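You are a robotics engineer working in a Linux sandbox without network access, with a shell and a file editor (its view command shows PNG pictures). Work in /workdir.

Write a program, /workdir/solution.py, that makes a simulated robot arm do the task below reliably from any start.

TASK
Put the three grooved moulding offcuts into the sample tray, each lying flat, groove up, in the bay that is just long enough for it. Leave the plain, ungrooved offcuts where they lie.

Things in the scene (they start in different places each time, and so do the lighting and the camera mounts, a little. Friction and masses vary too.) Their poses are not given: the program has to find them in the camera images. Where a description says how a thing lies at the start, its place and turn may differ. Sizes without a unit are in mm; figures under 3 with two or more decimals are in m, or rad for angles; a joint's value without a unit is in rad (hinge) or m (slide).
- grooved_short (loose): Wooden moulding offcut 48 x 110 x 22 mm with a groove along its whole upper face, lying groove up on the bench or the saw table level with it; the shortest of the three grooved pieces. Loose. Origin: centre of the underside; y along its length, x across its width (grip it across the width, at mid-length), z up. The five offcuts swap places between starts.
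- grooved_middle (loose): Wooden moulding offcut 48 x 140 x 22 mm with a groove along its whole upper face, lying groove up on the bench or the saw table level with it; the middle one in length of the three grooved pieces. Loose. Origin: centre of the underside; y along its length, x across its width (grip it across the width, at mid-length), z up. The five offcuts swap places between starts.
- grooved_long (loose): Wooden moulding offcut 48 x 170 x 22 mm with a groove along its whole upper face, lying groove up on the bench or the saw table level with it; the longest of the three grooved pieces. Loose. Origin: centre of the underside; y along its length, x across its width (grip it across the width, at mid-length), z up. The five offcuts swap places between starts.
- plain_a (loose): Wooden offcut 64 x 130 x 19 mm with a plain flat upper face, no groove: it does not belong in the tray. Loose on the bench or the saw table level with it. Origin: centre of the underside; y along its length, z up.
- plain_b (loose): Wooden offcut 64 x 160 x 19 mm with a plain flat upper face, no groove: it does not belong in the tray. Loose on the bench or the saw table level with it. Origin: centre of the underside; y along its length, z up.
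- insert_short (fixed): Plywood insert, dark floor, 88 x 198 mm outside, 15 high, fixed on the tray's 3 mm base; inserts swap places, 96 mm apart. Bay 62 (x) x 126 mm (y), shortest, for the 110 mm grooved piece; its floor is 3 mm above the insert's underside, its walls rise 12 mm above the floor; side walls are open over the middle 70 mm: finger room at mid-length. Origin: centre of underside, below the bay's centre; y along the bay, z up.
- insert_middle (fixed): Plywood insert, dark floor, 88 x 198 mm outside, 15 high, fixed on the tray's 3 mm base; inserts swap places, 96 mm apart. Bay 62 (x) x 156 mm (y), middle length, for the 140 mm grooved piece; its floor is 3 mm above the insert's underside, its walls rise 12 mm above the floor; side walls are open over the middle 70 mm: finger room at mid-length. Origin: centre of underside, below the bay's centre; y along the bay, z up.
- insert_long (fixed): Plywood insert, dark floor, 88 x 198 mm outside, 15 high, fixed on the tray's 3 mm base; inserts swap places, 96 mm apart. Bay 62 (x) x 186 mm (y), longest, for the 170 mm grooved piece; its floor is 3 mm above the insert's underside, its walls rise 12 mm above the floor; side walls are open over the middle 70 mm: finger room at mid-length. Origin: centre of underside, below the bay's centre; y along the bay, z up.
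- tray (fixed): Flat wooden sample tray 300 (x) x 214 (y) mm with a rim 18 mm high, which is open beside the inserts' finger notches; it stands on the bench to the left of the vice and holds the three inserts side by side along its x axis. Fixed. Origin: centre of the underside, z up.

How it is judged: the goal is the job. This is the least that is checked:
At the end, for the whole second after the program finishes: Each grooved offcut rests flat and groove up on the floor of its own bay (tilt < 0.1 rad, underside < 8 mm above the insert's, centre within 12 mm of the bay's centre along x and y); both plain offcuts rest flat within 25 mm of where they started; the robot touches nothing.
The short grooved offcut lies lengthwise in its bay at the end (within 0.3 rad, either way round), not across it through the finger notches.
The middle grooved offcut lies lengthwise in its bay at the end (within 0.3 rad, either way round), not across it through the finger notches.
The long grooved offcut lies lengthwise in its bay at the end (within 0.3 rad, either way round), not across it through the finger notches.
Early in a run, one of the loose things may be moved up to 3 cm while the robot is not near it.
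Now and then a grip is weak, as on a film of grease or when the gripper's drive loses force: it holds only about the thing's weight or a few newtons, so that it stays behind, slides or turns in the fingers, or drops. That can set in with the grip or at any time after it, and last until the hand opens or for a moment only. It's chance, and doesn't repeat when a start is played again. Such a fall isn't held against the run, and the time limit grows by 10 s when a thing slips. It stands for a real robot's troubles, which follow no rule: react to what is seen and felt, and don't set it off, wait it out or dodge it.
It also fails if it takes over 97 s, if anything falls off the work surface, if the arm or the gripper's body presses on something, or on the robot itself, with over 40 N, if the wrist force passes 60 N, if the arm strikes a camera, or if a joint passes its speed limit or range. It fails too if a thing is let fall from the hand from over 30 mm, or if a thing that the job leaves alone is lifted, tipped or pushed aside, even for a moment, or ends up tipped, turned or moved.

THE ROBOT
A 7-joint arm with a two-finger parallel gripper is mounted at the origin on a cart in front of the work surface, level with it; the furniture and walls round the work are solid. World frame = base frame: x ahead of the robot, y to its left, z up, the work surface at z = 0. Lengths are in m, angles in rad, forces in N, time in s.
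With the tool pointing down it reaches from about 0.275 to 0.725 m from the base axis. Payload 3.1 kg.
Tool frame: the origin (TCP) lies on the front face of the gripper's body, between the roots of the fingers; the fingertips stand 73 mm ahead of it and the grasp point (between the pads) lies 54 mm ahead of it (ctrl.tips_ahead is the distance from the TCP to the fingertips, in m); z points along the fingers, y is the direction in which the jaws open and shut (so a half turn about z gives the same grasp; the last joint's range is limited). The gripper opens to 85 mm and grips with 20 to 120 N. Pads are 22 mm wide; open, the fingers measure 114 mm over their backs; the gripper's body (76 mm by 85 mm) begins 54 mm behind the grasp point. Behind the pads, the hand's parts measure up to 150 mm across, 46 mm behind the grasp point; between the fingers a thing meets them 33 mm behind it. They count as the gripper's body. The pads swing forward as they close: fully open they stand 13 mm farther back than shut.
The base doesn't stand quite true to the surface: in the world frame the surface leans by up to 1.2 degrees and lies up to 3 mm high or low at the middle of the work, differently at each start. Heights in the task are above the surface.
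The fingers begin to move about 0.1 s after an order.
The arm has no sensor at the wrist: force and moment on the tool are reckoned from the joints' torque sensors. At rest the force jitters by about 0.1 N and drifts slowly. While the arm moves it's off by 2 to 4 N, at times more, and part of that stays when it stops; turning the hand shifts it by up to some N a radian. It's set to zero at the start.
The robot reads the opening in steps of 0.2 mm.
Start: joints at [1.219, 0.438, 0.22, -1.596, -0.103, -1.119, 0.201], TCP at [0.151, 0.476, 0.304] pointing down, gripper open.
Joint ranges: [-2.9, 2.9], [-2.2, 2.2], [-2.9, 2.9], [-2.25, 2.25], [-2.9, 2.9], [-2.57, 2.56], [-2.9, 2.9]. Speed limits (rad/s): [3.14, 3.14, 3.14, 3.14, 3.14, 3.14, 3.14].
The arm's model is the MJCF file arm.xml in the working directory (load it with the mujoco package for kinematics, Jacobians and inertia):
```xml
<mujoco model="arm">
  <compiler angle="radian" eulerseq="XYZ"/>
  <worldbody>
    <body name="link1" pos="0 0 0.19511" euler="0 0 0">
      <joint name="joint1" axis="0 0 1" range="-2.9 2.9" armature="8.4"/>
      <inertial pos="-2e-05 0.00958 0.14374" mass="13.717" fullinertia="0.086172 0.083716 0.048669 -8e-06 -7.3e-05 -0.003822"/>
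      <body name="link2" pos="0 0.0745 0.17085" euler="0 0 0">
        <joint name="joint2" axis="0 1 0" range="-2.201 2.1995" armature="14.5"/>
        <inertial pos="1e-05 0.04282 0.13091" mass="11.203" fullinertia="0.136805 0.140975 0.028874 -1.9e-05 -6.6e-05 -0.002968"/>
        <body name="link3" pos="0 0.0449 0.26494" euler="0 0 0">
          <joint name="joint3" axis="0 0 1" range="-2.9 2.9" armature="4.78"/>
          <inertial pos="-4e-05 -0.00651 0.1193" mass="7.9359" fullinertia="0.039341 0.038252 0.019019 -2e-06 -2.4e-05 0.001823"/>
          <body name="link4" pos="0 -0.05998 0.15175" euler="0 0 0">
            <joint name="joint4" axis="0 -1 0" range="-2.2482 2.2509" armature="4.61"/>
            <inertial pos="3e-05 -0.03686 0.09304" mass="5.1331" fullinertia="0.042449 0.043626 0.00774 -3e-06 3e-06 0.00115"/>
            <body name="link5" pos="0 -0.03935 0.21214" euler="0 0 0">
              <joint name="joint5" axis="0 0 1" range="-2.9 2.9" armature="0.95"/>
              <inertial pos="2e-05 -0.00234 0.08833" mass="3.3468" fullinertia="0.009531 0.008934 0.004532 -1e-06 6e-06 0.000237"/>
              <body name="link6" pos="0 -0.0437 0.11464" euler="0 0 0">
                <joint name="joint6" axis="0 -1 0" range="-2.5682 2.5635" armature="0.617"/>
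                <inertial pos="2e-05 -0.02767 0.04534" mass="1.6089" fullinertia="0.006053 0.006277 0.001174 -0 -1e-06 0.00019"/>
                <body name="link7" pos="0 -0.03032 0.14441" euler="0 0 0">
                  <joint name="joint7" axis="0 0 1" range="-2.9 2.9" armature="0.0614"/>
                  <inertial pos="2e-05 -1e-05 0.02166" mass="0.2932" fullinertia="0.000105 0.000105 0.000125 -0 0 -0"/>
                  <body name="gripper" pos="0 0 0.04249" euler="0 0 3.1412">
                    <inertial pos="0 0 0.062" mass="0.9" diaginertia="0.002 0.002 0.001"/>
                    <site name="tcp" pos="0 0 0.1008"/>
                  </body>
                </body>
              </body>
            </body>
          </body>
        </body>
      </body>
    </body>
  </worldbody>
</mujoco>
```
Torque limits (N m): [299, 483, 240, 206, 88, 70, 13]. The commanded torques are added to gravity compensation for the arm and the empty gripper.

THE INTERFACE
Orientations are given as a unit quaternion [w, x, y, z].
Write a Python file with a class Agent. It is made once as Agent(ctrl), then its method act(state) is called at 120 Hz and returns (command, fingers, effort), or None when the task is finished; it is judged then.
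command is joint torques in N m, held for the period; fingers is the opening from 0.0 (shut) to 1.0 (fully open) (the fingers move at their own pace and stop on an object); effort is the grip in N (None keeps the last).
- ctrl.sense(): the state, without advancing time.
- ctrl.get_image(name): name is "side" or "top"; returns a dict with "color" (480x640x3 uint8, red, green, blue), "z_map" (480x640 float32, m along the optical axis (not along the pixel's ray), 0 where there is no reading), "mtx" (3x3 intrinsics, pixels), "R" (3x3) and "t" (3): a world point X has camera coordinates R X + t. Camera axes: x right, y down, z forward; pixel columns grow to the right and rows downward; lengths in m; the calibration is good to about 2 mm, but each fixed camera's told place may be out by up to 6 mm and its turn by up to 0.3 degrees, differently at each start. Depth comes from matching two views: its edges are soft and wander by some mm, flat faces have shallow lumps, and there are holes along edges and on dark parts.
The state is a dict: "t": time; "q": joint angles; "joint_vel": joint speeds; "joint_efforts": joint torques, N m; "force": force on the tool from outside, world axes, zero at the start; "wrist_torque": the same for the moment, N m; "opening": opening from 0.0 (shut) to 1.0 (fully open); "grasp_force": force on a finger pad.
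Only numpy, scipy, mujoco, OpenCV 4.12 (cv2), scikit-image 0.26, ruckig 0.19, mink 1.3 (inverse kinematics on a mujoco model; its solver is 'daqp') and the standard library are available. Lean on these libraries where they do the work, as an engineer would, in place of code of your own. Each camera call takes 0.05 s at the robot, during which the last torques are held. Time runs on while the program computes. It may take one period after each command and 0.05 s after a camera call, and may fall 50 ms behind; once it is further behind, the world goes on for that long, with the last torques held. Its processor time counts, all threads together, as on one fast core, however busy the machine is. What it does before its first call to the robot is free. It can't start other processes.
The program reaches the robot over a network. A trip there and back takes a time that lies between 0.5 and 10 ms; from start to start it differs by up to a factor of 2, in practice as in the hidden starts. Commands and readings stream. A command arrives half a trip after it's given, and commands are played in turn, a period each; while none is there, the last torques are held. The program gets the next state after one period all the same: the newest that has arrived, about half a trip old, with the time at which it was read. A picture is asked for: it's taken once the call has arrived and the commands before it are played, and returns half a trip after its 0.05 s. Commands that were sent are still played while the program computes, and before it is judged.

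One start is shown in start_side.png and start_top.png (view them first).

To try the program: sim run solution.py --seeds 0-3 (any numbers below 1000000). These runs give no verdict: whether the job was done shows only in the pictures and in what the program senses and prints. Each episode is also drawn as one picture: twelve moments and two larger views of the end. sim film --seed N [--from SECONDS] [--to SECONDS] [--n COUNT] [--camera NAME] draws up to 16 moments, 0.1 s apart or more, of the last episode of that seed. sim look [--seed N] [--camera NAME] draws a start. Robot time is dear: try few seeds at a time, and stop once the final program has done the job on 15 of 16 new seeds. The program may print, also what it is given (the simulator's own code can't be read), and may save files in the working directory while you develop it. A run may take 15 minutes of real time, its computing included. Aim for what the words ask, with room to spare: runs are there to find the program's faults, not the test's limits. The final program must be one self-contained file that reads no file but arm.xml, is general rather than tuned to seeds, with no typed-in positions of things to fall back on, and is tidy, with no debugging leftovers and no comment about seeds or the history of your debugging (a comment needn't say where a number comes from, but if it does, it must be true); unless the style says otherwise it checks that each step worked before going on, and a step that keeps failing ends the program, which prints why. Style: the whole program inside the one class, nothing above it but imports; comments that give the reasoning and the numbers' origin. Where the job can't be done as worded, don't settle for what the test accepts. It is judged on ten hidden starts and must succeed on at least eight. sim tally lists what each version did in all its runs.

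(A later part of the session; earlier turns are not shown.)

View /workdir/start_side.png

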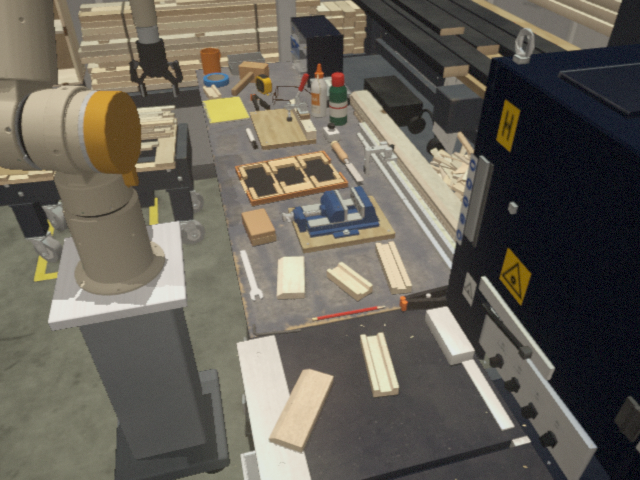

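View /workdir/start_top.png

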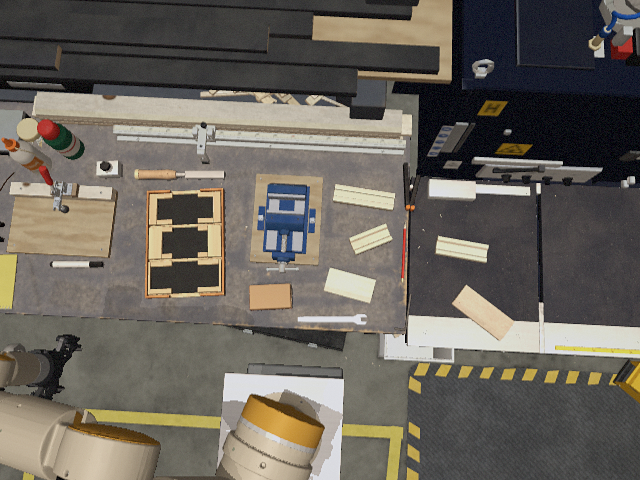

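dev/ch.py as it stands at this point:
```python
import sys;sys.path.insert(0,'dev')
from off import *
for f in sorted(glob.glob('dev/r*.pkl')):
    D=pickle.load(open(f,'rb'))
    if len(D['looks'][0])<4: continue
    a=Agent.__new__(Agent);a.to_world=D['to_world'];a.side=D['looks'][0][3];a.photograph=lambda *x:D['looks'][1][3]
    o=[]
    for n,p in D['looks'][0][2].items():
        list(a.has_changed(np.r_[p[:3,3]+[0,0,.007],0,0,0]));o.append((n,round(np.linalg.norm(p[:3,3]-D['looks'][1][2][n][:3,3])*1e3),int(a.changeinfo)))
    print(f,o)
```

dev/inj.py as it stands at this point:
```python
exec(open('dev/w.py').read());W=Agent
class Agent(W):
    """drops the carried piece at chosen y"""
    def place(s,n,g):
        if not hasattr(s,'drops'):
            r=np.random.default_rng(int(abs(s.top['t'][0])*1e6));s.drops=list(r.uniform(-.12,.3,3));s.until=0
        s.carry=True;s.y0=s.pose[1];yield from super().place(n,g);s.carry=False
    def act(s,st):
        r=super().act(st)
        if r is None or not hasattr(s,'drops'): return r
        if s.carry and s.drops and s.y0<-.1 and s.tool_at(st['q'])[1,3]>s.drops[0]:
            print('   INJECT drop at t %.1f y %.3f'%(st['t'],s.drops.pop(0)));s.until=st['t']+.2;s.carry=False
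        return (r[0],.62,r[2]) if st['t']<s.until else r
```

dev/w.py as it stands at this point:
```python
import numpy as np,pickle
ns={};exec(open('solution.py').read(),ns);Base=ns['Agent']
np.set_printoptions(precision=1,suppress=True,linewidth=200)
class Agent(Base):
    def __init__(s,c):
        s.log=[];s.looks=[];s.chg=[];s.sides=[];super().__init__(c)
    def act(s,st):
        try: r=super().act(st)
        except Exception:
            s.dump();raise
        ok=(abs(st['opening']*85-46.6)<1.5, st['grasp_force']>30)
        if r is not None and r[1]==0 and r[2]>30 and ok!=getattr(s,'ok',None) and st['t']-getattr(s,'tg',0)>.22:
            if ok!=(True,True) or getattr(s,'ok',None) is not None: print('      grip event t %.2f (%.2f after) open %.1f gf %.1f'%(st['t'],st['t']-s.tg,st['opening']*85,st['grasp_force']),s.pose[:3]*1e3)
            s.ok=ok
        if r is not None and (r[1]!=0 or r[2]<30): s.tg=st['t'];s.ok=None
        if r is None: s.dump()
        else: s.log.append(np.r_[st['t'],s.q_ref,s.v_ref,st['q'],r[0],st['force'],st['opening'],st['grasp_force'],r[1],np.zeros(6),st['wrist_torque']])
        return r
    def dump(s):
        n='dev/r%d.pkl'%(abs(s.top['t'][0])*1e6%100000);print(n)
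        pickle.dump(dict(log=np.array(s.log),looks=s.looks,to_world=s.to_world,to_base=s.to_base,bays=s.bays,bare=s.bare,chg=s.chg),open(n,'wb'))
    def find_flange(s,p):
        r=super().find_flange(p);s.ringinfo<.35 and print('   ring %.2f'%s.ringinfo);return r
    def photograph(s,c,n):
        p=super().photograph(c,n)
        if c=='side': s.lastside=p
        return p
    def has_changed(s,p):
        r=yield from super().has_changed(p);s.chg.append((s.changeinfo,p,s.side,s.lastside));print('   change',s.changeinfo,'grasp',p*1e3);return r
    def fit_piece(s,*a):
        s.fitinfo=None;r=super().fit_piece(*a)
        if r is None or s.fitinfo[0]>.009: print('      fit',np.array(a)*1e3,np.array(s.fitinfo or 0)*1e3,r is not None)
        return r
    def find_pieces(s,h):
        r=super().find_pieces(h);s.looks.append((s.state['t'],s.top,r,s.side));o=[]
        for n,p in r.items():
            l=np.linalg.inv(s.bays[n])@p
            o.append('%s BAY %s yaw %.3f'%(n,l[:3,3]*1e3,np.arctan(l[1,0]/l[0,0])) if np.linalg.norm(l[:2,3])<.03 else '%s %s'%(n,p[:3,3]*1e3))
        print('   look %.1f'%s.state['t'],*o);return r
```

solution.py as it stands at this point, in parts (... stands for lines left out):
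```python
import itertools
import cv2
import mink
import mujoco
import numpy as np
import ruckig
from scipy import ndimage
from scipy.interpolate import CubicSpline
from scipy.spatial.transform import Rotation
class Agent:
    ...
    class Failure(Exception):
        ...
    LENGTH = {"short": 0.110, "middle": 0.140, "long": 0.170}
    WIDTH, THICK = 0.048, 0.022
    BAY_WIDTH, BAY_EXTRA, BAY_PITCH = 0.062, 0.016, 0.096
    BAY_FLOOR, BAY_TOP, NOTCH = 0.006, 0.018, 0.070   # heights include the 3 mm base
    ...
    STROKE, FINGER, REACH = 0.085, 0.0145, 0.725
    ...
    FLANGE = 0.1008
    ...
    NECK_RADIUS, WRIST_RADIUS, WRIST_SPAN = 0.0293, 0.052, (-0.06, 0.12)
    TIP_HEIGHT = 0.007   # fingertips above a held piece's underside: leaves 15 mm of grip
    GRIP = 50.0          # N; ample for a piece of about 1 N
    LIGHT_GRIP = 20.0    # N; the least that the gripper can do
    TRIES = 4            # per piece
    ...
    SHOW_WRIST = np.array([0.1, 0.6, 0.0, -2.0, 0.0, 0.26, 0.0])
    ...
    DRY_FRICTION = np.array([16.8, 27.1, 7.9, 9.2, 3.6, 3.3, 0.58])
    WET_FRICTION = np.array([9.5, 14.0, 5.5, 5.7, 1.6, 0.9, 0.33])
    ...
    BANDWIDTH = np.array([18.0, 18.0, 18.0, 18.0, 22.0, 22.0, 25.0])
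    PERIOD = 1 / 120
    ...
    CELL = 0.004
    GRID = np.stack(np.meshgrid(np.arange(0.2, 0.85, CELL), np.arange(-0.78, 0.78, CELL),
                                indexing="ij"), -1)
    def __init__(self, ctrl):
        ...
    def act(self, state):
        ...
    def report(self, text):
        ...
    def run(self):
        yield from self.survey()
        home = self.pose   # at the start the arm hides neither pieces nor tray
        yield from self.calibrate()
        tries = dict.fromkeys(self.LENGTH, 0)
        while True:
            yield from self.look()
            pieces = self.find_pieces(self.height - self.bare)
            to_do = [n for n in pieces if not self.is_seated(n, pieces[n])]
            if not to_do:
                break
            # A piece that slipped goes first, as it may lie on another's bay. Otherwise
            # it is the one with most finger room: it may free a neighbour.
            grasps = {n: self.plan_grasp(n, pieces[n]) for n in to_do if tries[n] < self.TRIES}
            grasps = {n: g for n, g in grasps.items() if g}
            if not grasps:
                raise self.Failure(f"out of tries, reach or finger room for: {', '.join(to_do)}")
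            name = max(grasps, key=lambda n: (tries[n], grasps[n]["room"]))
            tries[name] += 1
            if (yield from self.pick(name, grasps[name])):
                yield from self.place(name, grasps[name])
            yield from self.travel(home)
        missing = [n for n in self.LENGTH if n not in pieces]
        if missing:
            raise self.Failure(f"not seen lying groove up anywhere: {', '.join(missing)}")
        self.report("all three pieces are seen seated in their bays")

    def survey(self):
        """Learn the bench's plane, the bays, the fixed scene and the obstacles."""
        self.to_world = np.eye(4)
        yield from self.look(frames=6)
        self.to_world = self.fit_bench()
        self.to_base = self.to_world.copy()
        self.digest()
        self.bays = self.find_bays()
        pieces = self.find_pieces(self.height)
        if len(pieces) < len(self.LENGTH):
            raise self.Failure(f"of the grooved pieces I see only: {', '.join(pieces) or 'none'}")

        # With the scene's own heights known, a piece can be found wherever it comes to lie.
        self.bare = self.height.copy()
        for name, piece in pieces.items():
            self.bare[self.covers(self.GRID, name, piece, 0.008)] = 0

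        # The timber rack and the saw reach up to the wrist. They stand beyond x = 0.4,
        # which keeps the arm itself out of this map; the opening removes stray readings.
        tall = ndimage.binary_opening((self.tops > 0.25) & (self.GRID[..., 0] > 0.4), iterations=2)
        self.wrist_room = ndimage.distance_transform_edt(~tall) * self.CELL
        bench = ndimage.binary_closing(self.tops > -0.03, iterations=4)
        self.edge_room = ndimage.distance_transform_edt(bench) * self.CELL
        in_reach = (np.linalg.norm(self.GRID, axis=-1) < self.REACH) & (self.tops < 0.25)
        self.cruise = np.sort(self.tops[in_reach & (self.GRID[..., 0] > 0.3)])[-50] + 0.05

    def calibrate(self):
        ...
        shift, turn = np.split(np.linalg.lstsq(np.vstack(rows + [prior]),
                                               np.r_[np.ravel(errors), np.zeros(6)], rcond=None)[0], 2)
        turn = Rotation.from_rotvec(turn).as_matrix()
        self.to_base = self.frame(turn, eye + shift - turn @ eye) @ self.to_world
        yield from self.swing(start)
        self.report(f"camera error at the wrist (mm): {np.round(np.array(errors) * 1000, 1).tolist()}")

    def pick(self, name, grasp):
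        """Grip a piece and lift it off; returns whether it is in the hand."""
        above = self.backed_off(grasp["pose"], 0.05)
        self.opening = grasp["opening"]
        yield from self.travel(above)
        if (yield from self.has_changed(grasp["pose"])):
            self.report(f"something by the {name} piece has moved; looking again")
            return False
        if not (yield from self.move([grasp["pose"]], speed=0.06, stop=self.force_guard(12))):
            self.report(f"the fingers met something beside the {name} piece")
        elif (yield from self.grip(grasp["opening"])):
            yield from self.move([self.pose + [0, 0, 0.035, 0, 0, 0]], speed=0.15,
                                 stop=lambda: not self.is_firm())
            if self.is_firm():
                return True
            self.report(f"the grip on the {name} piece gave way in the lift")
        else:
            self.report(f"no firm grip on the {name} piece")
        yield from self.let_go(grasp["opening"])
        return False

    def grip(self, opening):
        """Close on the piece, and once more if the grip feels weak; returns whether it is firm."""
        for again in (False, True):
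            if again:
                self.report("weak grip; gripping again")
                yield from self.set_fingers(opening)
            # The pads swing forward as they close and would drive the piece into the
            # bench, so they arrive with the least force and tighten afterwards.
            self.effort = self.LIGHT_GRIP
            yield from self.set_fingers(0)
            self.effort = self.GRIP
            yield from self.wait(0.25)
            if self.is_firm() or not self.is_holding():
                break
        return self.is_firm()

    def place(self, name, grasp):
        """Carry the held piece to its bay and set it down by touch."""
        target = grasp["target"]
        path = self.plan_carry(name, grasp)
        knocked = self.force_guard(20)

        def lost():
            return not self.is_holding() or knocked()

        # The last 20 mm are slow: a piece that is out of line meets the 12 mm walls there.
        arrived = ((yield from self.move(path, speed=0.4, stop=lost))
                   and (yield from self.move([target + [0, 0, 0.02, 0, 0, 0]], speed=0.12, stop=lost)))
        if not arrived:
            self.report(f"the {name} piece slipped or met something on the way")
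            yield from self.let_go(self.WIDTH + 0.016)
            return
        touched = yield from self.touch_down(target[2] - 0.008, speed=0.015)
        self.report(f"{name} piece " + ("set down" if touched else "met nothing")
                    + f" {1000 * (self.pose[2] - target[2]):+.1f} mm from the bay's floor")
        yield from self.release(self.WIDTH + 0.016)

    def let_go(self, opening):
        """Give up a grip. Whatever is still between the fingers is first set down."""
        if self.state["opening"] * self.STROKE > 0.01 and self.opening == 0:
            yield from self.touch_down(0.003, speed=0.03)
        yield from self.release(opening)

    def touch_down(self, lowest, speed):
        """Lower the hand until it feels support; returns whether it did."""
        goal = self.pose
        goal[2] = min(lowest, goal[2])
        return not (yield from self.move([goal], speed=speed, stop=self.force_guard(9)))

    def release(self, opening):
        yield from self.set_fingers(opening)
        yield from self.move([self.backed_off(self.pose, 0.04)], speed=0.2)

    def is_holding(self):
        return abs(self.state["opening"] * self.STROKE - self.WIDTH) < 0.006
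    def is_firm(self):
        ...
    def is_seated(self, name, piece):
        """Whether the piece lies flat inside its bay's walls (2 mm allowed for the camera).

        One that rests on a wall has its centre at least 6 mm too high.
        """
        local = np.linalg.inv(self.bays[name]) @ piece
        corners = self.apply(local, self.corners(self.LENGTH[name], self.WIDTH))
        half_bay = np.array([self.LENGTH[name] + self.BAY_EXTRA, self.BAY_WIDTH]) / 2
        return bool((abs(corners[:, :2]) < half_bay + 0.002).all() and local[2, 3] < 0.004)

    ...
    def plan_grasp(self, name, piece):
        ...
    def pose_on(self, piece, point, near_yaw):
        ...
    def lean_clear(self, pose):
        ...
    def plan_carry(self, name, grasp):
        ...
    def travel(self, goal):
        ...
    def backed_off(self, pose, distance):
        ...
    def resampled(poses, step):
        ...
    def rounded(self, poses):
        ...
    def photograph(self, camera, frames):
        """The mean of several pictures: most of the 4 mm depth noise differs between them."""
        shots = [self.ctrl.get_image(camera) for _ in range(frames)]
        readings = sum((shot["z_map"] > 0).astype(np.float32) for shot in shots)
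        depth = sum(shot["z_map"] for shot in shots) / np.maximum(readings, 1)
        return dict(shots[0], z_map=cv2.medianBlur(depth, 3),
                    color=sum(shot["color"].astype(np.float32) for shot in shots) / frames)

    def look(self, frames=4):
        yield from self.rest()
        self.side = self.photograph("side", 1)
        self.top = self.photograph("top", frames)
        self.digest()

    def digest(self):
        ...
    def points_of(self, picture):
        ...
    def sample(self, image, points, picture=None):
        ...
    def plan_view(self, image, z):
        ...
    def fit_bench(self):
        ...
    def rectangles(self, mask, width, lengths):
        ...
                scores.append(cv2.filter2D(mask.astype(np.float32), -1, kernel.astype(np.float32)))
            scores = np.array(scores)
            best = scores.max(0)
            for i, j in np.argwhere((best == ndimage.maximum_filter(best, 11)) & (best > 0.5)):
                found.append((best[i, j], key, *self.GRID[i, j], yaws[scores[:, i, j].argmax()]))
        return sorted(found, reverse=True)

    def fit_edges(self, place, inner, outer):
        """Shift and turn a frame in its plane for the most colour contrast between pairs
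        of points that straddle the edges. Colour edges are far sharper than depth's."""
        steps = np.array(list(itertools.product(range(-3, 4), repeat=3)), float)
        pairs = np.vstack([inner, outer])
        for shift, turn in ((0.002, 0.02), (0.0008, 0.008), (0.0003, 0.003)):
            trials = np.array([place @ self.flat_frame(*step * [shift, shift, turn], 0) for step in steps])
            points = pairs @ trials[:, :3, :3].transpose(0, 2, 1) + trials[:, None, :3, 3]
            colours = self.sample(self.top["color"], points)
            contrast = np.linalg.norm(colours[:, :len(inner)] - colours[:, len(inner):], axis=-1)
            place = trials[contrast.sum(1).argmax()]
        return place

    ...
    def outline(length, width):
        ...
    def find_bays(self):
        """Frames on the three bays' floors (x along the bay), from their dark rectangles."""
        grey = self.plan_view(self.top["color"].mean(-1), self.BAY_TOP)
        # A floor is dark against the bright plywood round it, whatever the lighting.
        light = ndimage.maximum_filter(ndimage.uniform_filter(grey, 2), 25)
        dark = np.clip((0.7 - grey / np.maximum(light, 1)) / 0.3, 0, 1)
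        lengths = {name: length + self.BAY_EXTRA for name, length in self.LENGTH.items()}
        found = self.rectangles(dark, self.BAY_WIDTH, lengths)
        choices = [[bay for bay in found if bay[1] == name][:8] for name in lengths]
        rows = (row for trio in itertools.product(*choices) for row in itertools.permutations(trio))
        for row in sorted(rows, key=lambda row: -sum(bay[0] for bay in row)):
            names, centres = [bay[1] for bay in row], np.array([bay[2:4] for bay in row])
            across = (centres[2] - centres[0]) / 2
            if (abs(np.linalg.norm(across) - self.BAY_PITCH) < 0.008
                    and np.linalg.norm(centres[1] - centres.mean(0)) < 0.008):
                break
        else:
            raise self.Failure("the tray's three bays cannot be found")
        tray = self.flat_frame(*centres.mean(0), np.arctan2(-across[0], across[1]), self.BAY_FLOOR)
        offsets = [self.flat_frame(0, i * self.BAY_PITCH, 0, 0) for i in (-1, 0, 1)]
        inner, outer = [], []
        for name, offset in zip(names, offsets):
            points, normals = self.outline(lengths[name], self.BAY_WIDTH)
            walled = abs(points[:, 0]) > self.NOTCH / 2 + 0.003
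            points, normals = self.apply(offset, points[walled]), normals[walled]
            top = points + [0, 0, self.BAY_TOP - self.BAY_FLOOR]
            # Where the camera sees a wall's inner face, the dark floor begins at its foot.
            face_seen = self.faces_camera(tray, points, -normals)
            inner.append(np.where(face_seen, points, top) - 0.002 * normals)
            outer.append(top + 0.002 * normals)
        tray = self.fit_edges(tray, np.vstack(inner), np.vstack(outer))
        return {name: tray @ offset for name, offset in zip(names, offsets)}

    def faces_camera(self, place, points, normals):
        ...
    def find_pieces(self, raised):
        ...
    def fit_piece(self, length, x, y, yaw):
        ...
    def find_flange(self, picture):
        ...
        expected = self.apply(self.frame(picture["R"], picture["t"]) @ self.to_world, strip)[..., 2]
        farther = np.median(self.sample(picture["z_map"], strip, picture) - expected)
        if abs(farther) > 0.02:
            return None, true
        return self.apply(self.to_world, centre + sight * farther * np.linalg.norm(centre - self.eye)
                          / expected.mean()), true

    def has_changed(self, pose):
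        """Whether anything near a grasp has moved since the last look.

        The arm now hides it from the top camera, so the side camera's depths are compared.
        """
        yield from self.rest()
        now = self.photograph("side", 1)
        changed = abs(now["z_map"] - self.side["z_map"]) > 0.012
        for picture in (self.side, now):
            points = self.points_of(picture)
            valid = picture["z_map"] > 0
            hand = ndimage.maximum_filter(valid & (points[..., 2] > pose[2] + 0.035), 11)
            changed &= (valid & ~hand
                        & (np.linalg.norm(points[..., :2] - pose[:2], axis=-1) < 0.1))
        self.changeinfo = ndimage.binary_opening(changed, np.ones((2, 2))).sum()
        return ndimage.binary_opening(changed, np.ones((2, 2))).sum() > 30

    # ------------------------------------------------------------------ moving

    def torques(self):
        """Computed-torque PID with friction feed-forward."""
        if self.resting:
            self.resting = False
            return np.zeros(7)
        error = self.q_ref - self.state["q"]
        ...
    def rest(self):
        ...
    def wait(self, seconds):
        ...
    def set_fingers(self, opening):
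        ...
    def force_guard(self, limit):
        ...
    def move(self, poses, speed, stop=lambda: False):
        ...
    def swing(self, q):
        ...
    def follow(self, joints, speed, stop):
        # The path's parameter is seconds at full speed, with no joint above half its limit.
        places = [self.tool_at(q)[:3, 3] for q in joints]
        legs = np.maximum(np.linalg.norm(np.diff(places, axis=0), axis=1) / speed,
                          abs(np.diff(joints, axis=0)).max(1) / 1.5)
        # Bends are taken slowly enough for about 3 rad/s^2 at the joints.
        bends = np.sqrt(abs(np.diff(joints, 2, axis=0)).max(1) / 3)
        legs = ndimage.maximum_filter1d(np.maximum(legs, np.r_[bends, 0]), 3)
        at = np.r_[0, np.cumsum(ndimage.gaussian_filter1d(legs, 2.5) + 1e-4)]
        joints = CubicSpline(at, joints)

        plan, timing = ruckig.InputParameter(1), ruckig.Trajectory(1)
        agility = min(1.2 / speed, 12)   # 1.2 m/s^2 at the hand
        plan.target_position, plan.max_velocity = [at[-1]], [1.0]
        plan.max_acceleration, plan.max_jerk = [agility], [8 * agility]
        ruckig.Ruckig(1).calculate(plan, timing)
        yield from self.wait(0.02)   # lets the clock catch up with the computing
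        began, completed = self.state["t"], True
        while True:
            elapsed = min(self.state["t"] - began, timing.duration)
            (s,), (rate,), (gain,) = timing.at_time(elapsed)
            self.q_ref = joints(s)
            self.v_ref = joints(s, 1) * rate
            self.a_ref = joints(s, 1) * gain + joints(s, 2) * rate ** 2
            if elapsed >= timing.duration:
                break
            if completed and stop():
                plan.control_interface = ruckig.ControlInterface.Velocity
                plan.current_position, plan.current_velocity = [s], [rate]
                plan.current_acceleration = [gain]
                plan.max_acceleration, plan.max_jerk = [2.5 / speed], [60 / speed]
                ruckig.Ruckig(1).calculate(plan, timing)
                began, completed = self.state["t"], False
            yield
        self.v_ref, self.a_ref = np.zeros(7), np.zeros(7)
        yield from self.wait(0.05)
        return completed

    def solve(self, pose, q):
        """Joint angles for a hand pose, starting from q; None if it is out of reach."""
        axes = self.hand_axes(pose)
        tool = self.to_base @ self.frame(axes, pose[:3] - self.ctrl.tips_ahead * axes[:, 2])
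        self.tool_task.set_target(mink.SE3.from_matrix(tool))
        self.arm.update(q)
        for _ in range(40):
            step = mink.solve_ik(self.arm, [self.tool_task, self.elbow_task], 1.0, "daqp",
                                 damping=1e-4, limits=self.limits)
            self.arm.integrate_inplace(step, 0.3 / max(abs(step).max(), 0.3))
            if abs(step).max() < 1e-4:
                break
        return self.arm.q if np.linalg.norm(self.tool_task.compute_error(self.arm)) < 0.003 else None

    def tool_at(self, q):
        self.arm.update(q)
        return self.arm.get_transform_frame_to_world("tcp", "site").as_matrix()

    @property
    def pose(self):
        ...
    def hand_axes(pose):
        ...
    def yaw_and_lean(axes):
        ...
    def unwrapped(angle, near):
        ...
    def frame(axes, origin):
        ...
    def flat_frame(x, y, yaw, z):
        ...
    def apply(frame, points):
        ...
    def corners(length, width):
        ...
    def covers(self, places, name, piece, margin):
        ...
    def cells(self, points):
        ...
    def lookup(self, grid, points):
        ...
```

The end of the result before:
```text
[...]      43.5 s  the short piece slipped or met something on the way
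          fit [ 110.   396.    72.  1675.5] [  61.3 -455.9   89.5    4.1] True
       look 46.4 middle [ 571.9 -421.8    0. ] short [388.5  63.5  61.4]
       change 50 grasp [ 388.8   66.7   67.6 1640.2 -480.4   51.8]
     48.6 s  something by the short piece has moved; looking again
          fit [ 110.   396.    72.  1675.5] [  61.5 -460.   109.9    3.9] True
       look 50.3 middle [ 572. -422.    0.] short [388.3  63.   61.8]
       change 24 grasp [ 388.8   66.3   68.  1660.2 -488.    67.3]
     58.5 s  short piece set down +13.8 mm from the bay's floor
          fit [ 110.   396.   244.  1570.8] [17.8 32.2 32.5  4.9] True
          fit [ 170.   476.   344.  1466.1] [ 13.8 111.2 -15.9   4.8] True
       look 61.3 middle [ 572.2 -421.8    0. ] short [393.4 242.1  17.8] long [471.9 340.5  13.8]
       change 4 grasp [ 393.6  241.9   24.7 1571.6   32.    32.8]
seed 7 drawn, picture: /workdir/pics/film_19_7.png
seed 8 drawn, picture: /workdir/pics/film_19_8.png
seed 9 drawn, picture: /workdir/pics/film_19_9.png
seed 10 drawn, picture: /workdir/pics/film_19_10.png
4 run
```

```bash
cd /workdir; rm -f dev/r98485.pkl dev/r48594.pkl dev/r3125.pkl; sim film --seed 10 --from 49 --to 67.6 --n 16 --camera side; sim film --seed 7 --from 19 --to 29 --n 12 --camera top; ls pics
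```

View /workdir/pics/film_19_10.png

View /workdir/pics/film_19_9.png

```text
picture: /workdir/pics/part_0_10.png
picture: /workdir/pics/part_1_7.png
film_15_1.png
film_15_2.png
film_15_3.png
film_15_4.png
film_15_5.png
film_15_6.png
film_19_10.png
film_19_7.png
film_19_8.png
film_19_9.png
film_7_0.png
film_8_0.png
film_9_0.png
part_0_10.png
part_1_7.png
```

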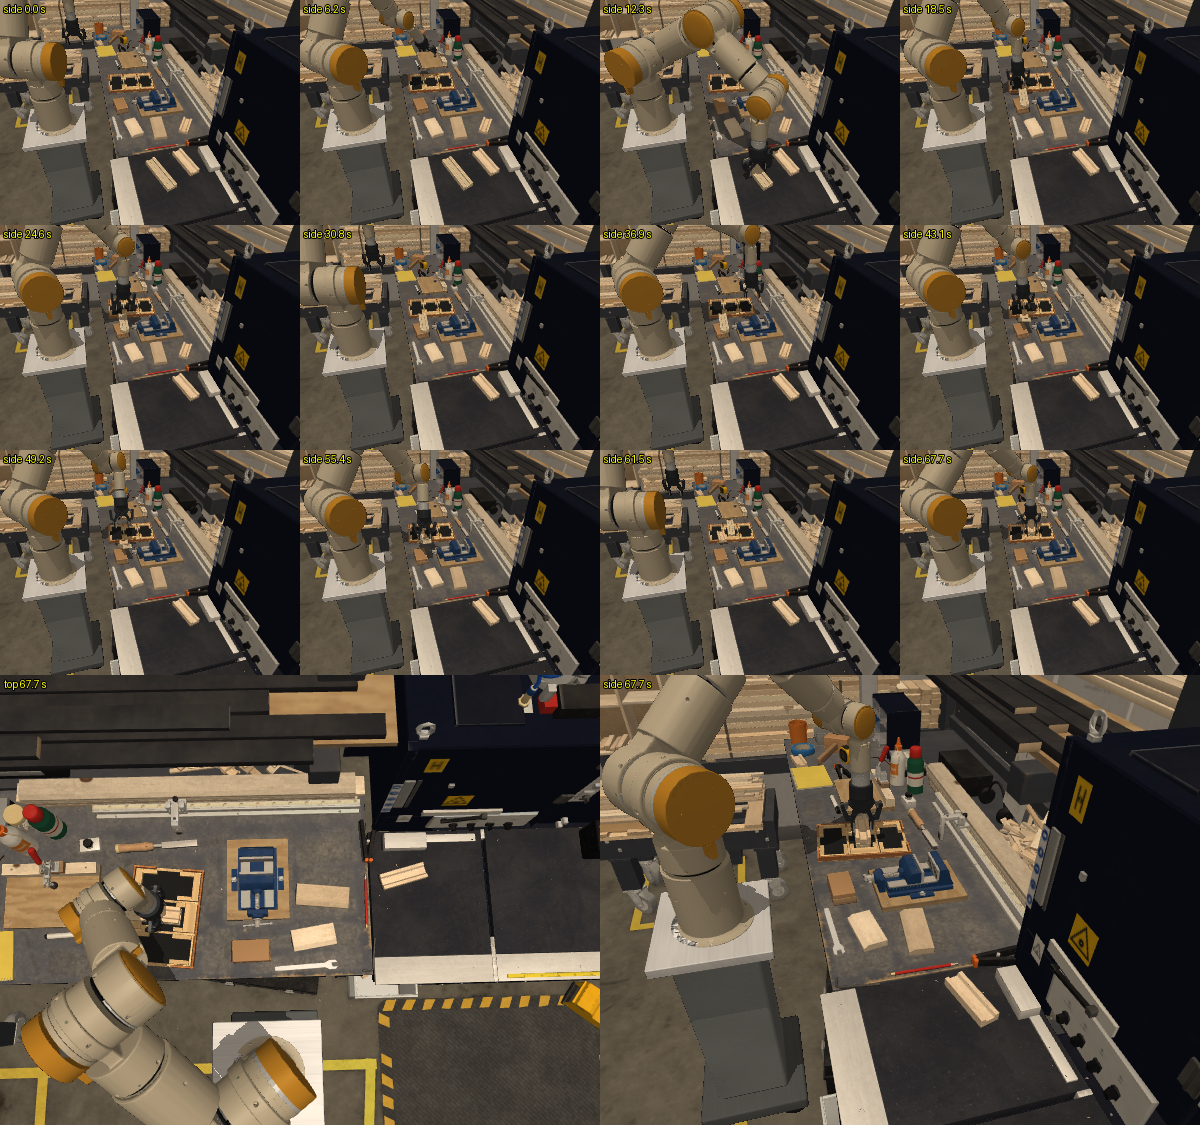

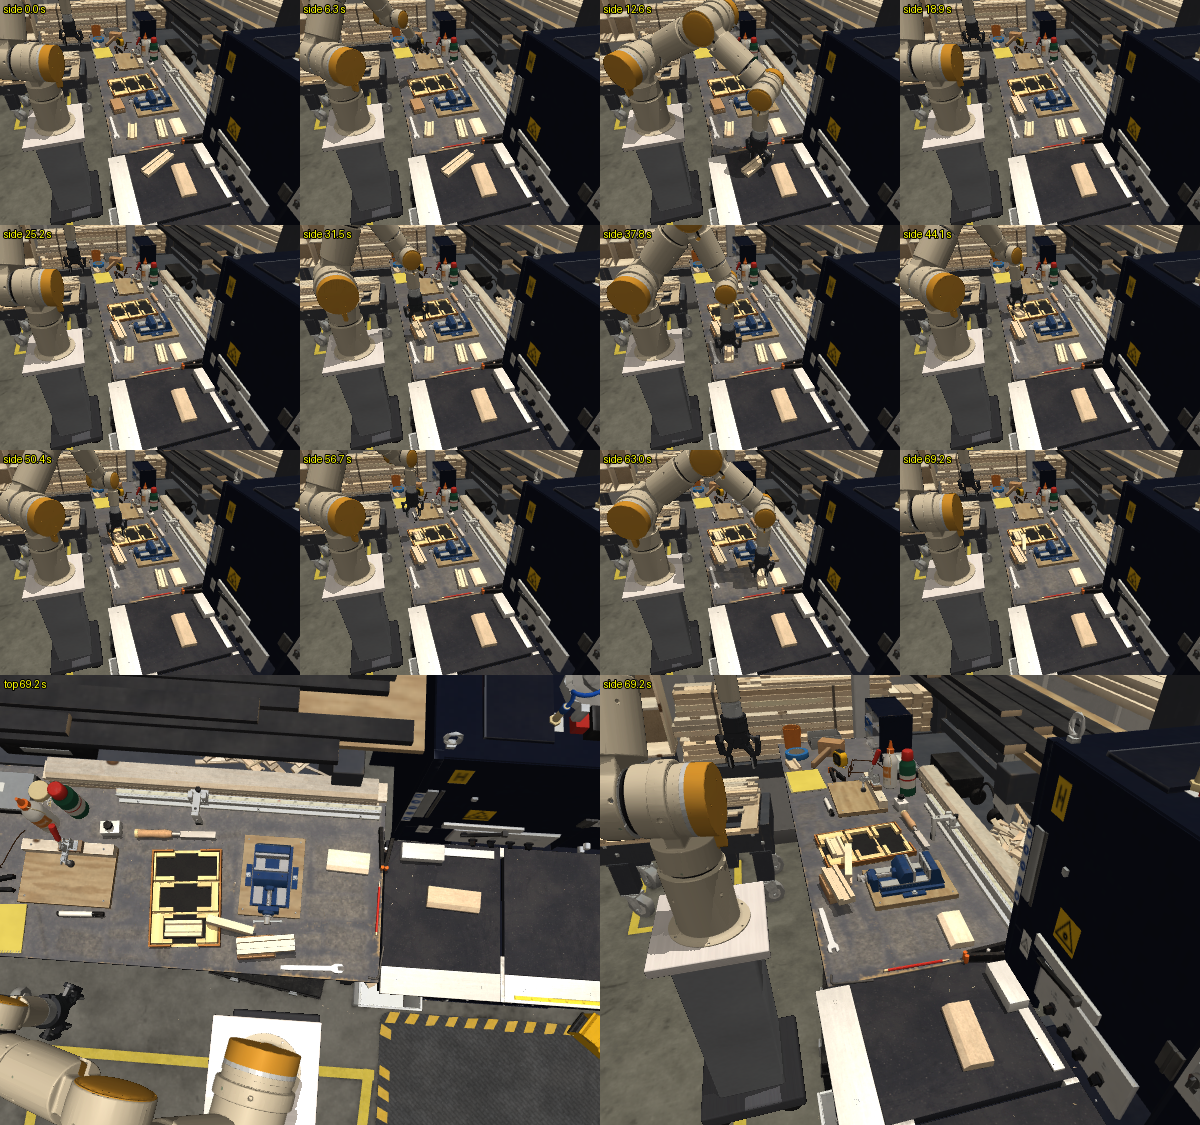

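View /workdir/pics/part_1_7.png

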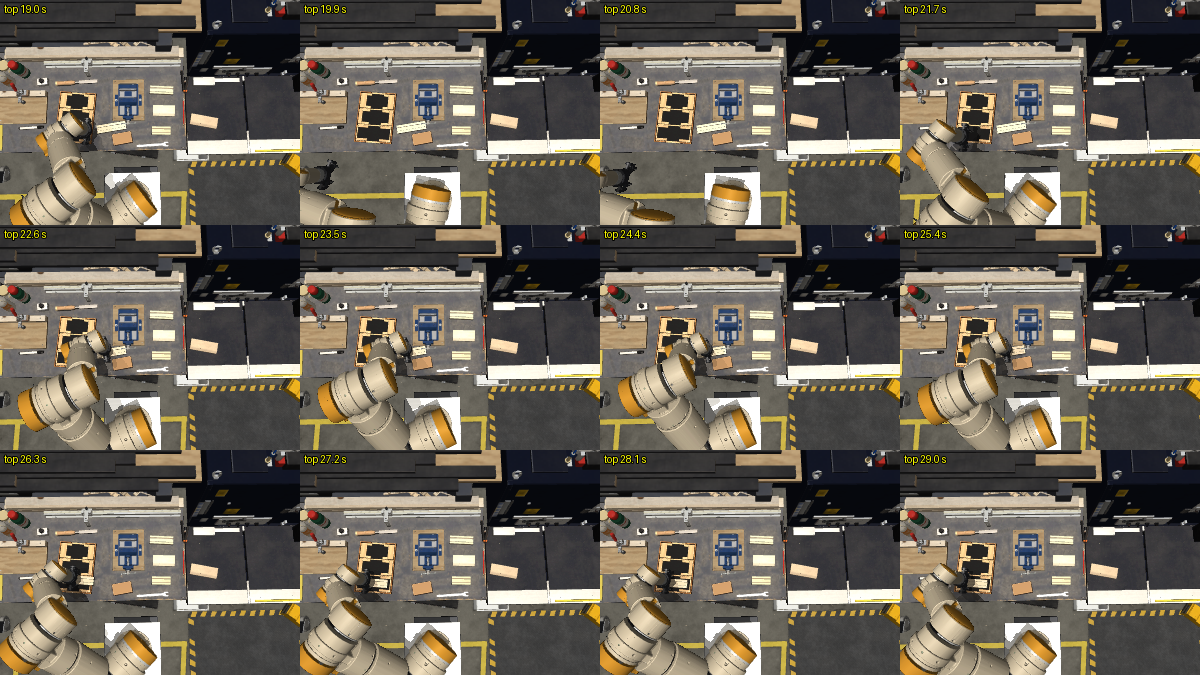

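```bash
cd /workdir; python3 - <<'E'
s=open('solution.py').read()
def rep(a,b):
    global s
    assert s.count(a)==1,a
    s=s.replace(a,b)
rep(s[s.index("        while True:\n            yield from self.look()"):s.index("    def survey")],'''        while True:
            pieces = yield from self.locate()
            to_do = [n for n in pieces if not self.is_seated(n, pieces[n])]
            if not to_do:
                break
            grasps = {n: self.plan_grasp(n, pieces[n]) for n in to_do
                      if tries[n] < self.TRIES and self.is_bay_free(n, pieces[n])}
            grasps = {n: grasp for n, grasp in grasps.items() if grasp}
            if not grasps:
                raise self.Failure(f"no tries, reach, finger room or free bay left for: {', '.join(to_do)}")
            # A piece that slipped goes first, as it may lie in the others' way. Otherwise
            # it is the one with most finger room: taking it may free a neighbour.
            name = max(grasps, key=lambda n: (tries[n], grasps[n]["room"]))
            grasp = grasps[name]
            tries[name] += 1
            self.opening = grasp["opening"]
            yield from self.travel(self.backed_off(grasp["pose"], 0.05))
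            # Things are disturbed only once and early, so one check for each piece is enough.
            if tries[name] == 1 and (yield from self.has_changed(grasp["pose"])):
                self.report(f"something by the {name} piece has moved; looking again")
            elif (yield from self.pick(name, grasp)):
                yield from self.place(name, grasp)
            yield from self.travel(home)
        self.require_all(pieces)
        self.report("all three pieces are seen seated in their bays")

    def locate(self):
        """Look for the grooved pieces, up to three times if one is missing."""
        for _ in range(3):
            yield from self.look()
            pieces = self.find_pieces(self.height - self.bare)
            if len(pieces) == len(self.LENGTH):
                break
        return pieces

    def require_all(self, pieces):
        missing = [name for name in self.LENGTH if name not in pieces]
        if missing:
            raise self.Failure(f"not seen lying groove up anywhere: {', '.join(missing)}")

''')
rep('''        pieces = self.find_pieces(self.height)
        if len(pieces) < len(self.LENGTH):
            raise self.Failure(f"of the grooved pieces I see only: {', '.join(pieces) or 'none'}")
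''','''        self.bare = 0
        pieces = yield from self.locate()
        self.require_all(pieces)
''')
rep("yield from self.look(frames=6)","yield from self.look()")
rep("def look(self, frames=4):","def look(self):")
rep('self.top = self.photograph("top", frames)','self.top = self.photograph("top", 4)')
rep(s[s.index("    def pick("):s.index("    def release(")],'''    def pick(self, name, grasp):
        """From above a piece, grip it and lift it; returns whether it is firmly in the hand."""
        for _ in range(3):
            if not (yield from self.move([grasp["pose"]], speed=0.05, stop=self.force_guard(10))):
                self.report(f"the fingers met something beside the {name} piece")
                break
            # The pads swing forward as they close and would drive the piece into the
            # bench, so they arrive with the least force and tighten afterwards.
            self.effort = self.LIGHT_GRIP
            yield from self.set_fingers(0)
            self.effort = self.GRIP
            yield from self.wait(0.25)
            if self.is_firm():
                yield from self.move([self.pose + [0, 0, 0.035, 0, 0, 0]], speed=0.15,
                                     stop=lambda: not self.is_firm())
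                if self.is_firm():
                    return True
            if not self.is_holding():
                self.report(f"the {name} piece is not in the hand")
                break
            # Still between the fingers: it goes back to where it lay, for a new grip.
            self.report(f"the grip on the {name} piece is weak; putting it back")
            yield from self.touch_down(grasp["pose"][2], speed=0.03)
            yield from self.set_fingers(grasp["opening"])
        yield from self.let_go(grasp["opening"])
        return False

    def place(self, name, grasp):
        """Carry the held piece to its bay and set it down by touch."""
        floor = grasp["target"][2]
        opening = self.WIDTH + 0.016   # leaves 25 mm between a finger and the next bay's piece
        knocked = self.force_guard(20)
        yield from self.rest()
        if not (yield from self.move(self.plan_carry(name, grasp), speed=0.4,
                                     stop=lambda: not self.is_holding() or knocked())):
            self.report(f"the {name} piece slipped or met something on the way")
            yield from self.let_go(opening)
            return
        yield from self.touch_down(floor + 0.018, speed=0.04)
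        # The last 18 mm, where the 12 mm walls are, go slowly and with a light grip:
        # a piece that has turned in the fingers is then pressed level by the floor.
        self.effort = self.LIGHT_GRIP
        touched = yield from self.touch_down(floor - 0.006, speed=0.015)
        if touched and self.is_holding():
            self.report(f"{name} piece set down {1000 * (self.pose[2] - floor):+.1f} mm from its bay's floor")
        else:
            self.report(f"the {name} piece slipped over its bay")
        yield from self.release(opening)

    def let_go(self, opening):
        """Give up a grip. Whatever is still between the fingers is first set down."""
        if self.opening == 0:
            yield from self.set_fingers(0)
            if self.state["opening"] * self.STROKE > 0.01:
                yield from self.touch_down(0.003, speed=0.03)
            else:
                opening = 0   # shut, the fingers cannot knock the fallen piece as they rise
        yield from self.release(opening)

    def touch_down(self, lowest, speed):
        """Lower the hand until it feels support, or to a height; returns whether it felt any."""
        goal = self.pose
        if goal[2] < lowest + 0.0005:
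            return False
        goal[2] = lowest
        return not (yield from self.move([goal], speed=speed, stop=self.force_guard(9)))

''')
rep('''(2 mm allowed for the camera)''','''(3 mm allowed for the camera)''')
rep("half_bay + 0.002).all() and local[2, 3] < 0.004)","""half_bay + 0.003).all() and local[2, 3] < 0.004)

    def is_bay_free(self, name, piece):
        \"\"\"Whether nothing but the piece itself lies where it is to go (to within 3 cm^2).\"\"\"
        needed = self.covers(self.GRID, name, self.bays[name], 0) & ~self.covers(self.GRID, name, piece, 0.012)
        return ((self.height - self.bare)[needed] > 0.01).sum() * self.CELL ** 2 < 3e-4""")
rep(s[s.index("    def has_changed"):s.index("    # ------------------------------------------------------------------ moving")],'''    def has_changed(self, pose):
        """Whether anything near a grasp has moved since the last look.

        The arm now hides the place from the top camera, so the side camera's depths are
        compared, leaving out the hand and what lies behind it. A piece moved by 20 mm
        changes 300 pixels or more, and noise a few dozen at most.
        """
        yield from self.rest()
        now = self.photograph("side", 1)
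        away = now["R"][2, :2] / np.linalg.norm(now["R"][2, :2])
        changed = abs(now["z_map"] - self.side["z_map"]) > 0.012
        for picture in (self.side, now):
            offset, valid = self.points_of(picture) - pose[:3], picture["z_map"] > 0
            hand = ndimage.maximum_filter(valid & (offset[..., 2] > 0.035), 11)
            changed &= (valid & ~hand & (np.linalg.norm(offset[..., :2], axis=-1) < 0.1)
                        & (offset[..., :2] @ away < 0.03))
        self.changeinfo = ndimage.binary_opening(changed, np.ones((2, 2))).sum()
        return ndimage.binary_opening(changed, np.ones((2, 2))).sum() > 50

''')
rep(s[s.index("    def fit_edges"):s.index("        steps = np.array(list(itertools.product(range(-3")],'''    def fit_edges(self, place, bright, dark):
        """Shift and turn a frame in its plane for the most colour contrast between pairs
        of points that straddle the edges. Colour edges are far sharper than depth's."""
''')
rep("pairs = np.vstack([inner, outer])","pairs = np.vstack([bright, dark])")
rep('''            colours = self.sample(self.top["color"], points)
            contrast = np.linalg.norm(colours[:, :len(inner)] - colours[:, len(inner):], axis=-1)
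''','''            change = np.subtract(*np.split(self.sample(self.top["color"], points), 2, axis=1))
            # The wrong way round counts less: it is a white background, or a neighbour's edge.
            contrast = np.linalg.norm(change, axis=-1) * np.where(change.sum(-1) > 0, 1, 0.3)
''')
rep("self.fit_edges(tray, np.vstack(inner), np.vstack(outer))","self.fit_edges(tray, np.vstack(outer), np.vstack(inner))")
open('solution.py','w').write(s)
w=open('dev/w.py').read()
w=w.replace("s.looks.append((s.state['t'],s.top,r,s.side))","s.looks.append((s.state['t'],dict(s.top,color=s.top['color'].astype('u1')),r))").replace("s.chg.append((s.changeinfo,p,s.side,s.lastside));","")
open('dev/w.py','w').write(w)
E
python3 dev/ch.py; sim run dev/inj.py --seeds 7,9,10,11 | grep -v "grip event"
```

```text
dev/r5537.pkl [('middle', 0, 0), ('long', 0, 0), ('short', 20, 190)]
dev/r68177.pkl [('short', 0, 46), ('middle', 29, 711), ('long', 0, 0)]
dev/r69401.pkl [('long', 0, 0), ('short', 0, 0), ('middle', 23, 487)]
dev/r76860.pkl [('short', 18, 448), ('middle', 0, 0), ('long', 0, 0)]
dev/r78211.pkl [('short', 21, 732), ('long', 0, 0), ('middle', 0, 0)]
dev/r78762.pkl [('middle', 0, 0), ('short', 20, 483), ('long', 0, 272)]
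seed 7: ran (74.89 s, 6.96 s of it while the program computed)
  peaks (forces smoothed over 0.04 s; joint_speed as a share of its limit): {'wrist_N': 25.36, 'joint_speed': 0.48}
  printed:
       look 0.8 long [ 563.3 -424.6    0. ] short [ 391.1 -170.6    0. ] middle [ 635.7 -177.9    0. ]
      7.9 s  camera error at the wrist (mm): [[-3.1, -0.4, 0.8], [-1.1, -0.7, -1.5]]
       look 7.9 middle [ 635.9 -177.8    0. ] long [ 586.3 -415.5    0. ] short [ 391.1 -170.6    0. ]
       change 4 grasp [ 635.9 -177.8    7.  1517.9    0.     0. ]
       INJECT drop at t 16.0 y 0.009
     16.7 s  the middle piece slipped or met something on the way
          fit [ 140.   420.   112.  1570.8] [ 20.2   1.2 834.2  -6.5] False
       look 19.6 short [ 391.3 -170.6    0. ] long [ 586.3 -415.5    0. ]
          fit [ 140.   408.   112.  1570.8] [  20.1   90.7 -952.7   -4.5] False
       look 20.2 long [ 586.3 -415.7    0. ] short [ 391.4 -170.6    0. ]
          fit [ 140.   408.   112.  1570.8] [  21.3   91.6 -956.    -4.4] False
       look 20.8 long [ 586.3 -415.5    0. ] short [ 391.1 -170.6    0. ]
       change 0 grasp [ 586.3 -415.5    7.  1574.     0.     0. ]
       INJECT drop at t 29.6 y 0.033
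     30.2 s  the long piece slipped or met something on the way
          fit [ 170.   348.   148.  1361.4] [  26.2 -287.7  -94.     4.3] True
          fit [ 140.   420.   112.  1570.8] [ 18.3  10.8 841.1  -6.8] False
       look 33.1 short [ 391.1 -170.6    0. ] long [347.1 146.1  25. ]
          fit [ 170.   348.   152.  1361.4] [  24.3 -298.9 -119.4    4.6] True
          fit [ 140.   420.   112.  1570.8] [ 19.3  17.2 840.5  -6.7] False
       look 33.8 short [ 391.1 -170.6    0. ] long [347.9 150.4  24.2]
          fit [ 170.   348.   152.  1361.4] [  24.2 -292.4 -115.1    4. ] True
       look 34.3 short [ 391.2 -170.6    0. ] long [348.  150.1  24.1]
     43.4 s  long piece set down -0.2 mm from its bay's floor
          fit [140. 336. 272.   0.] [   8.2  257.6 -883.2   -0.1] False
          fit [ 140.   408.   112.  1570.8] [  23.1   86.  -948.5   -5.2] False
       look 46.1 long BAY [-3.1 -0.2 -0.9] yaw -0.001 short [ 391.2 -170.7    0. ]
          fit [ 140.   408.   112.  1570.8] [  21.7   81.  -957.8   -4.2] False
          fit [140. 336. 272.   0.] [   3.7  232.2 -867.1   -0.6] False
       look 46.8 long BAY [-3.3 -0.2 -1. ] yaw -0.003 short [ 391.1 -170.6    0. ]
          fit [ 140.   420.   112.  1570.8] [ 20.1  15.1 834.2  -6.6] False
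          fit [140. 336. 268.   0.] [   2.4  234.5 -859.9   -1.4] False
       look 47.6 long BAY [-3.2  0.  -0.7] yaw -0.001 short [ 391.1 -170.6    0. ]
       change 0 grasp [ 391.1 -170.6    7.  1556.3    0.     0. ]
       INJECT drop at t 55.3 y 0.229
     55.9 s  the short piece slipped or met something on the way
          fit [ 110.   384.   364.  1466.1] [  11.8 -282.6   56.6    4.4] True
          fit [ 140.   380.   304.  1570.8] [  23.9 -130.7   62.1    4.7] True
          fit [170. 200. 600.   0.] 0.0 False
          fit [170. 200. 516.   0.] 0.0 False
          fit [170. 200. 272.   0.] 0.0 False
       look 58.8 short [382.7 361.6  11.9] middle [377.  298.5  23.9]
          fit [ 110.   384.   364.  1466.1] [  12.5 -289.9   14.1    5.3] True
          fit [ 140.   380.   304.  1466.1] [  23.9 -118.8   42.8    5.7] True
          fit [170. 200. 532.   0.] 0.0 False
       look 59.4 short [383.3 361.5  12.5] middle [377.5 298.9  23.9]
          fit [ 110.   380.   288.  1466.1] [ 26.2 -17.6  40.1   5. ] True
          fit [ 140.   384.   348.  1466.1] [  15.7 -260.9   32.5    5. ] True
          fit [170. 200. 268.   0.] 0.0 False
       look 60.0 short [376.7 290.5  26.2] middle [381.6 347.4  15.4]
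     68.9 s  short piece set down -2.2 mm from its bay's floor
          fit [ 140.   408.   112.  1570.8] [  21.5   86.4 -953.6   -4.7] False
          fit [140. 336. 272.   0.] [   1.9  259.  -815.6   -0. ] False
       look 71.9 long BAY [-3.   0.  -0.8] yaw -0.001 short BAY [-2.3  0.1  0.5] yaw 0.008
          fit [ 140.   408.   112.  1570.8] [  22.9   92.5 -947.    -5.6] False
       look 72.5 long BAY [-3.1 -0.2 -1.2] yaw -0.004 short BAY [-2.4  0.3  0.5] yaw 0.005
          fit [ 140.   408.   112.  1570.8] [  19.7   72.  -944.8   -6. ] False
       look 73.1 long BAY [-3.2 -0.4 -0.6] yaw -0.001 short BAY [-2.7  0.1  0.7] yaw 0.002
    Stopped at 73.1 s: not seen lying groove up anywhere: middle
    dev/r98485.pkl
seed 9: ran (79.55 s, 3.02 s of it while the program computed)
  peaks (forces smoothed over 0.04 s; joint_speed as a share of its limit): {'wrist_N': 31.23, 'joint_speed': 0.48}
  printed:
       look 0.5 long [ 469.2 -419.8    0. ] short [ 402.4 -181.9    0. ] middle [ 555.3 -198.9    0. ]
      7.6 s  camera error at the wrist (mm): [[-7.6, -1.3, 3.9], [-9.3, -3.1, 4.0]]
       look 7.6 long [ 469.2 -419.6    0. ] short [ 389.  -162.1    0. ] middle [ 555.  -198.8    0. ]
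       change 0 grasp [ 469.2 -419.6    7.   517.9    0.     0. ]
       INJECT drop at t 16.0 y -0.057
     16.6 s  the long piece slipped or met something on the way
          fit [ 170.   372.    48.  1675.5] [ 36.2 -22.6 -33.8   4.8] True
       look 19.7 short [ 389.2 -162.2    0. ] middle [ 555.2 -198.9    0. ] long [368.1  43.7  36.2]
     29.5 s  long piece set down +1.5 mm from its bay's floor
       look 32.5 long BAY [ 0.1 -0.4 -0.1] yaw -0.010 short [ 389.  -162.1    0. ] middle [ 555.1 -198.9    0. ]
       change 0 grasp [ 389.  -162.1    7.  1353.1    0.     0. ]
       INJECT drop at t 39.9 y 0.137
     40.4 s  the short piece slipped or met something on the way
          fit [ 110.   396.   240.  1675.5] [  15.5 -117.7   57.6    5.1] True
       look 43.4 short [395.3 235.6  15.5] long BAY [ 0.2 -0.5  0.3] yaw -0.005 middle [ 555.  -198.8    0. ]
     51.6 s  short piece set down +0.7 mm from its bay's floor
       look 54.6 short BAY [-0.  -0.6 -0.2] yaw -0.002 long BAY [ 0.2 -0.6  0.4] yaw 0.001 middle [ 555.1 -198.9    0. ]
       change 0 grasp [ 555.1 -198.9    7.  1442.5    0.     0. ]
       INJECT drop at t 61.9 y 0.040
     62.6 s  the middle piece slipped or met something on the way
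          fit [ 140.   364.   160.  1675.5] [  28.  -172.9  -59.     4.7] True
       look 65.7 long BAY [ 0.  -0.7  0.8] yaw -0.010 short BAY [-0.1 -1.7  0. ] yaw 0.001 middle [363.5 155.   28. ]
     74.7 s  middle piece set down +1.2 mm from its bay's floor
       look 77.7 short BAY [-0.5 -0.4 -0.5] yaw 0.012 middle BAY [ 0.1 -0.9 -1.2] yaw 0.018 long BAY [ 0.1 -0.6  0.5] yaw -0.004
     77.7 s  all three pieces are seen seated in their bays
    dev/r3125.pkl
seed 10: ran (15.33 s, 1.07 s of it while the program computed)
  peaks (forces smoothed over 0.04 s; joint_speed as a share of its limit): {'wrist_N': 10.19, 'joint_speed': 0.48}
  printed:
       look 0.6 long [ 444.3 -457.1    0. ] short [ 664.1 -191.4    0. ] middle [ 572.  -421.9    0. ]
       ring 0.32
      7.7 s  camera error at the wrist (mm): [[-0.7, -1.9, 5.3], [-1.5, -3.0, 1.6]]
       look 7.7 short [ 664.3 -191.3    0. ] long [ 430.5 -447.2    0. ] middle [ 572.1 -422.     0. ]
       change 0 grasp [ 664.3 -191.3    8.5  973.4  -22.1  -76.9]
    Stopped at 14.0 s: the hand cannot reach [0.664, -0.191, 0.347, 0.973, -0.022, -0.077]
    dev/r88471.pkl
seed 11: stopped at 97.01 s: out of time (97.01 s, 3.76 s of it while the program computed)
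  peaks (forces smoothed over 0.04 s; joint_speed as a share of its limit): {'wrist_N': 29.08, 'joint_speed': 0.48}
  printed:
       look 0.6 short [ 406.6 -199.3    0. ] middle [ 378.6 -413.2    0. ] long [ 525.9 -472.7    0. ]
      7.7 s  camera error at the wrist (mm): [[7.2, 0.0, -0.7], [7.2, 0.6, 2.3]]
       look 7.7 short [ 412.2 -220.     0. ] long [ 526.  -472.9    0. ] middle [ 378.6 -413.2    0. ]
       change 0 grasp [ 412.2 -220.     7.  1258.7    0.     0. ]
       INJECT drop at t 14.8 y -0.056
     15.4 s  the short piece slipped or met something on the way
       look 18.4 middle [ 378.4 -413.3    0. ] long [ 526.  -472.9    0. ] short [378.7 -15.8   0. ]
     24.2 s  the short piece slipped or met something on the way
       look 27.9 middle [ 378.6 -413.2    0. ] long [ 526. -473.    0.] short [376.9 -14.6   0. ]
     33.7 s  the short piece slipped or met something on the way
       look 37.4 middle [ 378.8 -413.2    0. ] long [ 525.9 -472.8    0. ] short [374.8 -12.8   0. ]
     47.9 s  short piece set down +18.4 mm from its bay's floor
       look 51.5 middle [ 378.4 -413.3    0. ] short BAY [ 7.7 -1.3 -1. ] yaw 0.017 long [ 526.2 -472.8    0. ]
       change 0 grasp [ 378.4 -413.3    7.  -338.1    0.     0. ]
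       INJECT drop at t 60.2 y 0.012
     60.9 s  the middle piece slipped or met something on the way
          fit [ 140.   396.   136.  1466.1] [  15.2 -156.9  229.4    4.8] True
       look 64.6 short BAY [ 8.1 -0.8 -1.2] yaw 0.011 long [ 526.  -472.8    0. ] middle [393.9 132.5  15.4]
     74.1 s  middle piece set down -1.0 mm from its bay's floor
       look 76.8 middle BAY [-1.3  1.5  0.9] yaw -0.011 long [ 526.  -472.8    0. ] short BAY [ 8.7 -0.9 -1.3] yaw 0.018
       change 0 grasp [ 526.  -472.8    7.  1296.3    0.     0. ]
     82.6 s  the grip on the long piece is weak; putting it back
       INJECT drop at t 87.6 y 0.221
     88.0 s  the long piece slipped or met something on the way
          fit [ 170.   464.   300.  1466.1] [ 12.3 -66.5   3.    5. ] True
       look 90.8 middle BAY [-1.3  1.5  1.2] yaw -0.008 short BAY [ 8.4 -1.  -1.1] yaw 0.018 long BAY [-21.9   0.6   6.3] yaw 0.037
seed 7 drawn, picture: /workdir/pics/film_23_7.png
seed 9 drawn, picture: /workdir/pics/film_23_9.png
seed 10 drawn, picture: /workdir/pics/film_23_10.png
seed 11 drawn, picture: /workdir/pics/film_23_11.png
4 run
```

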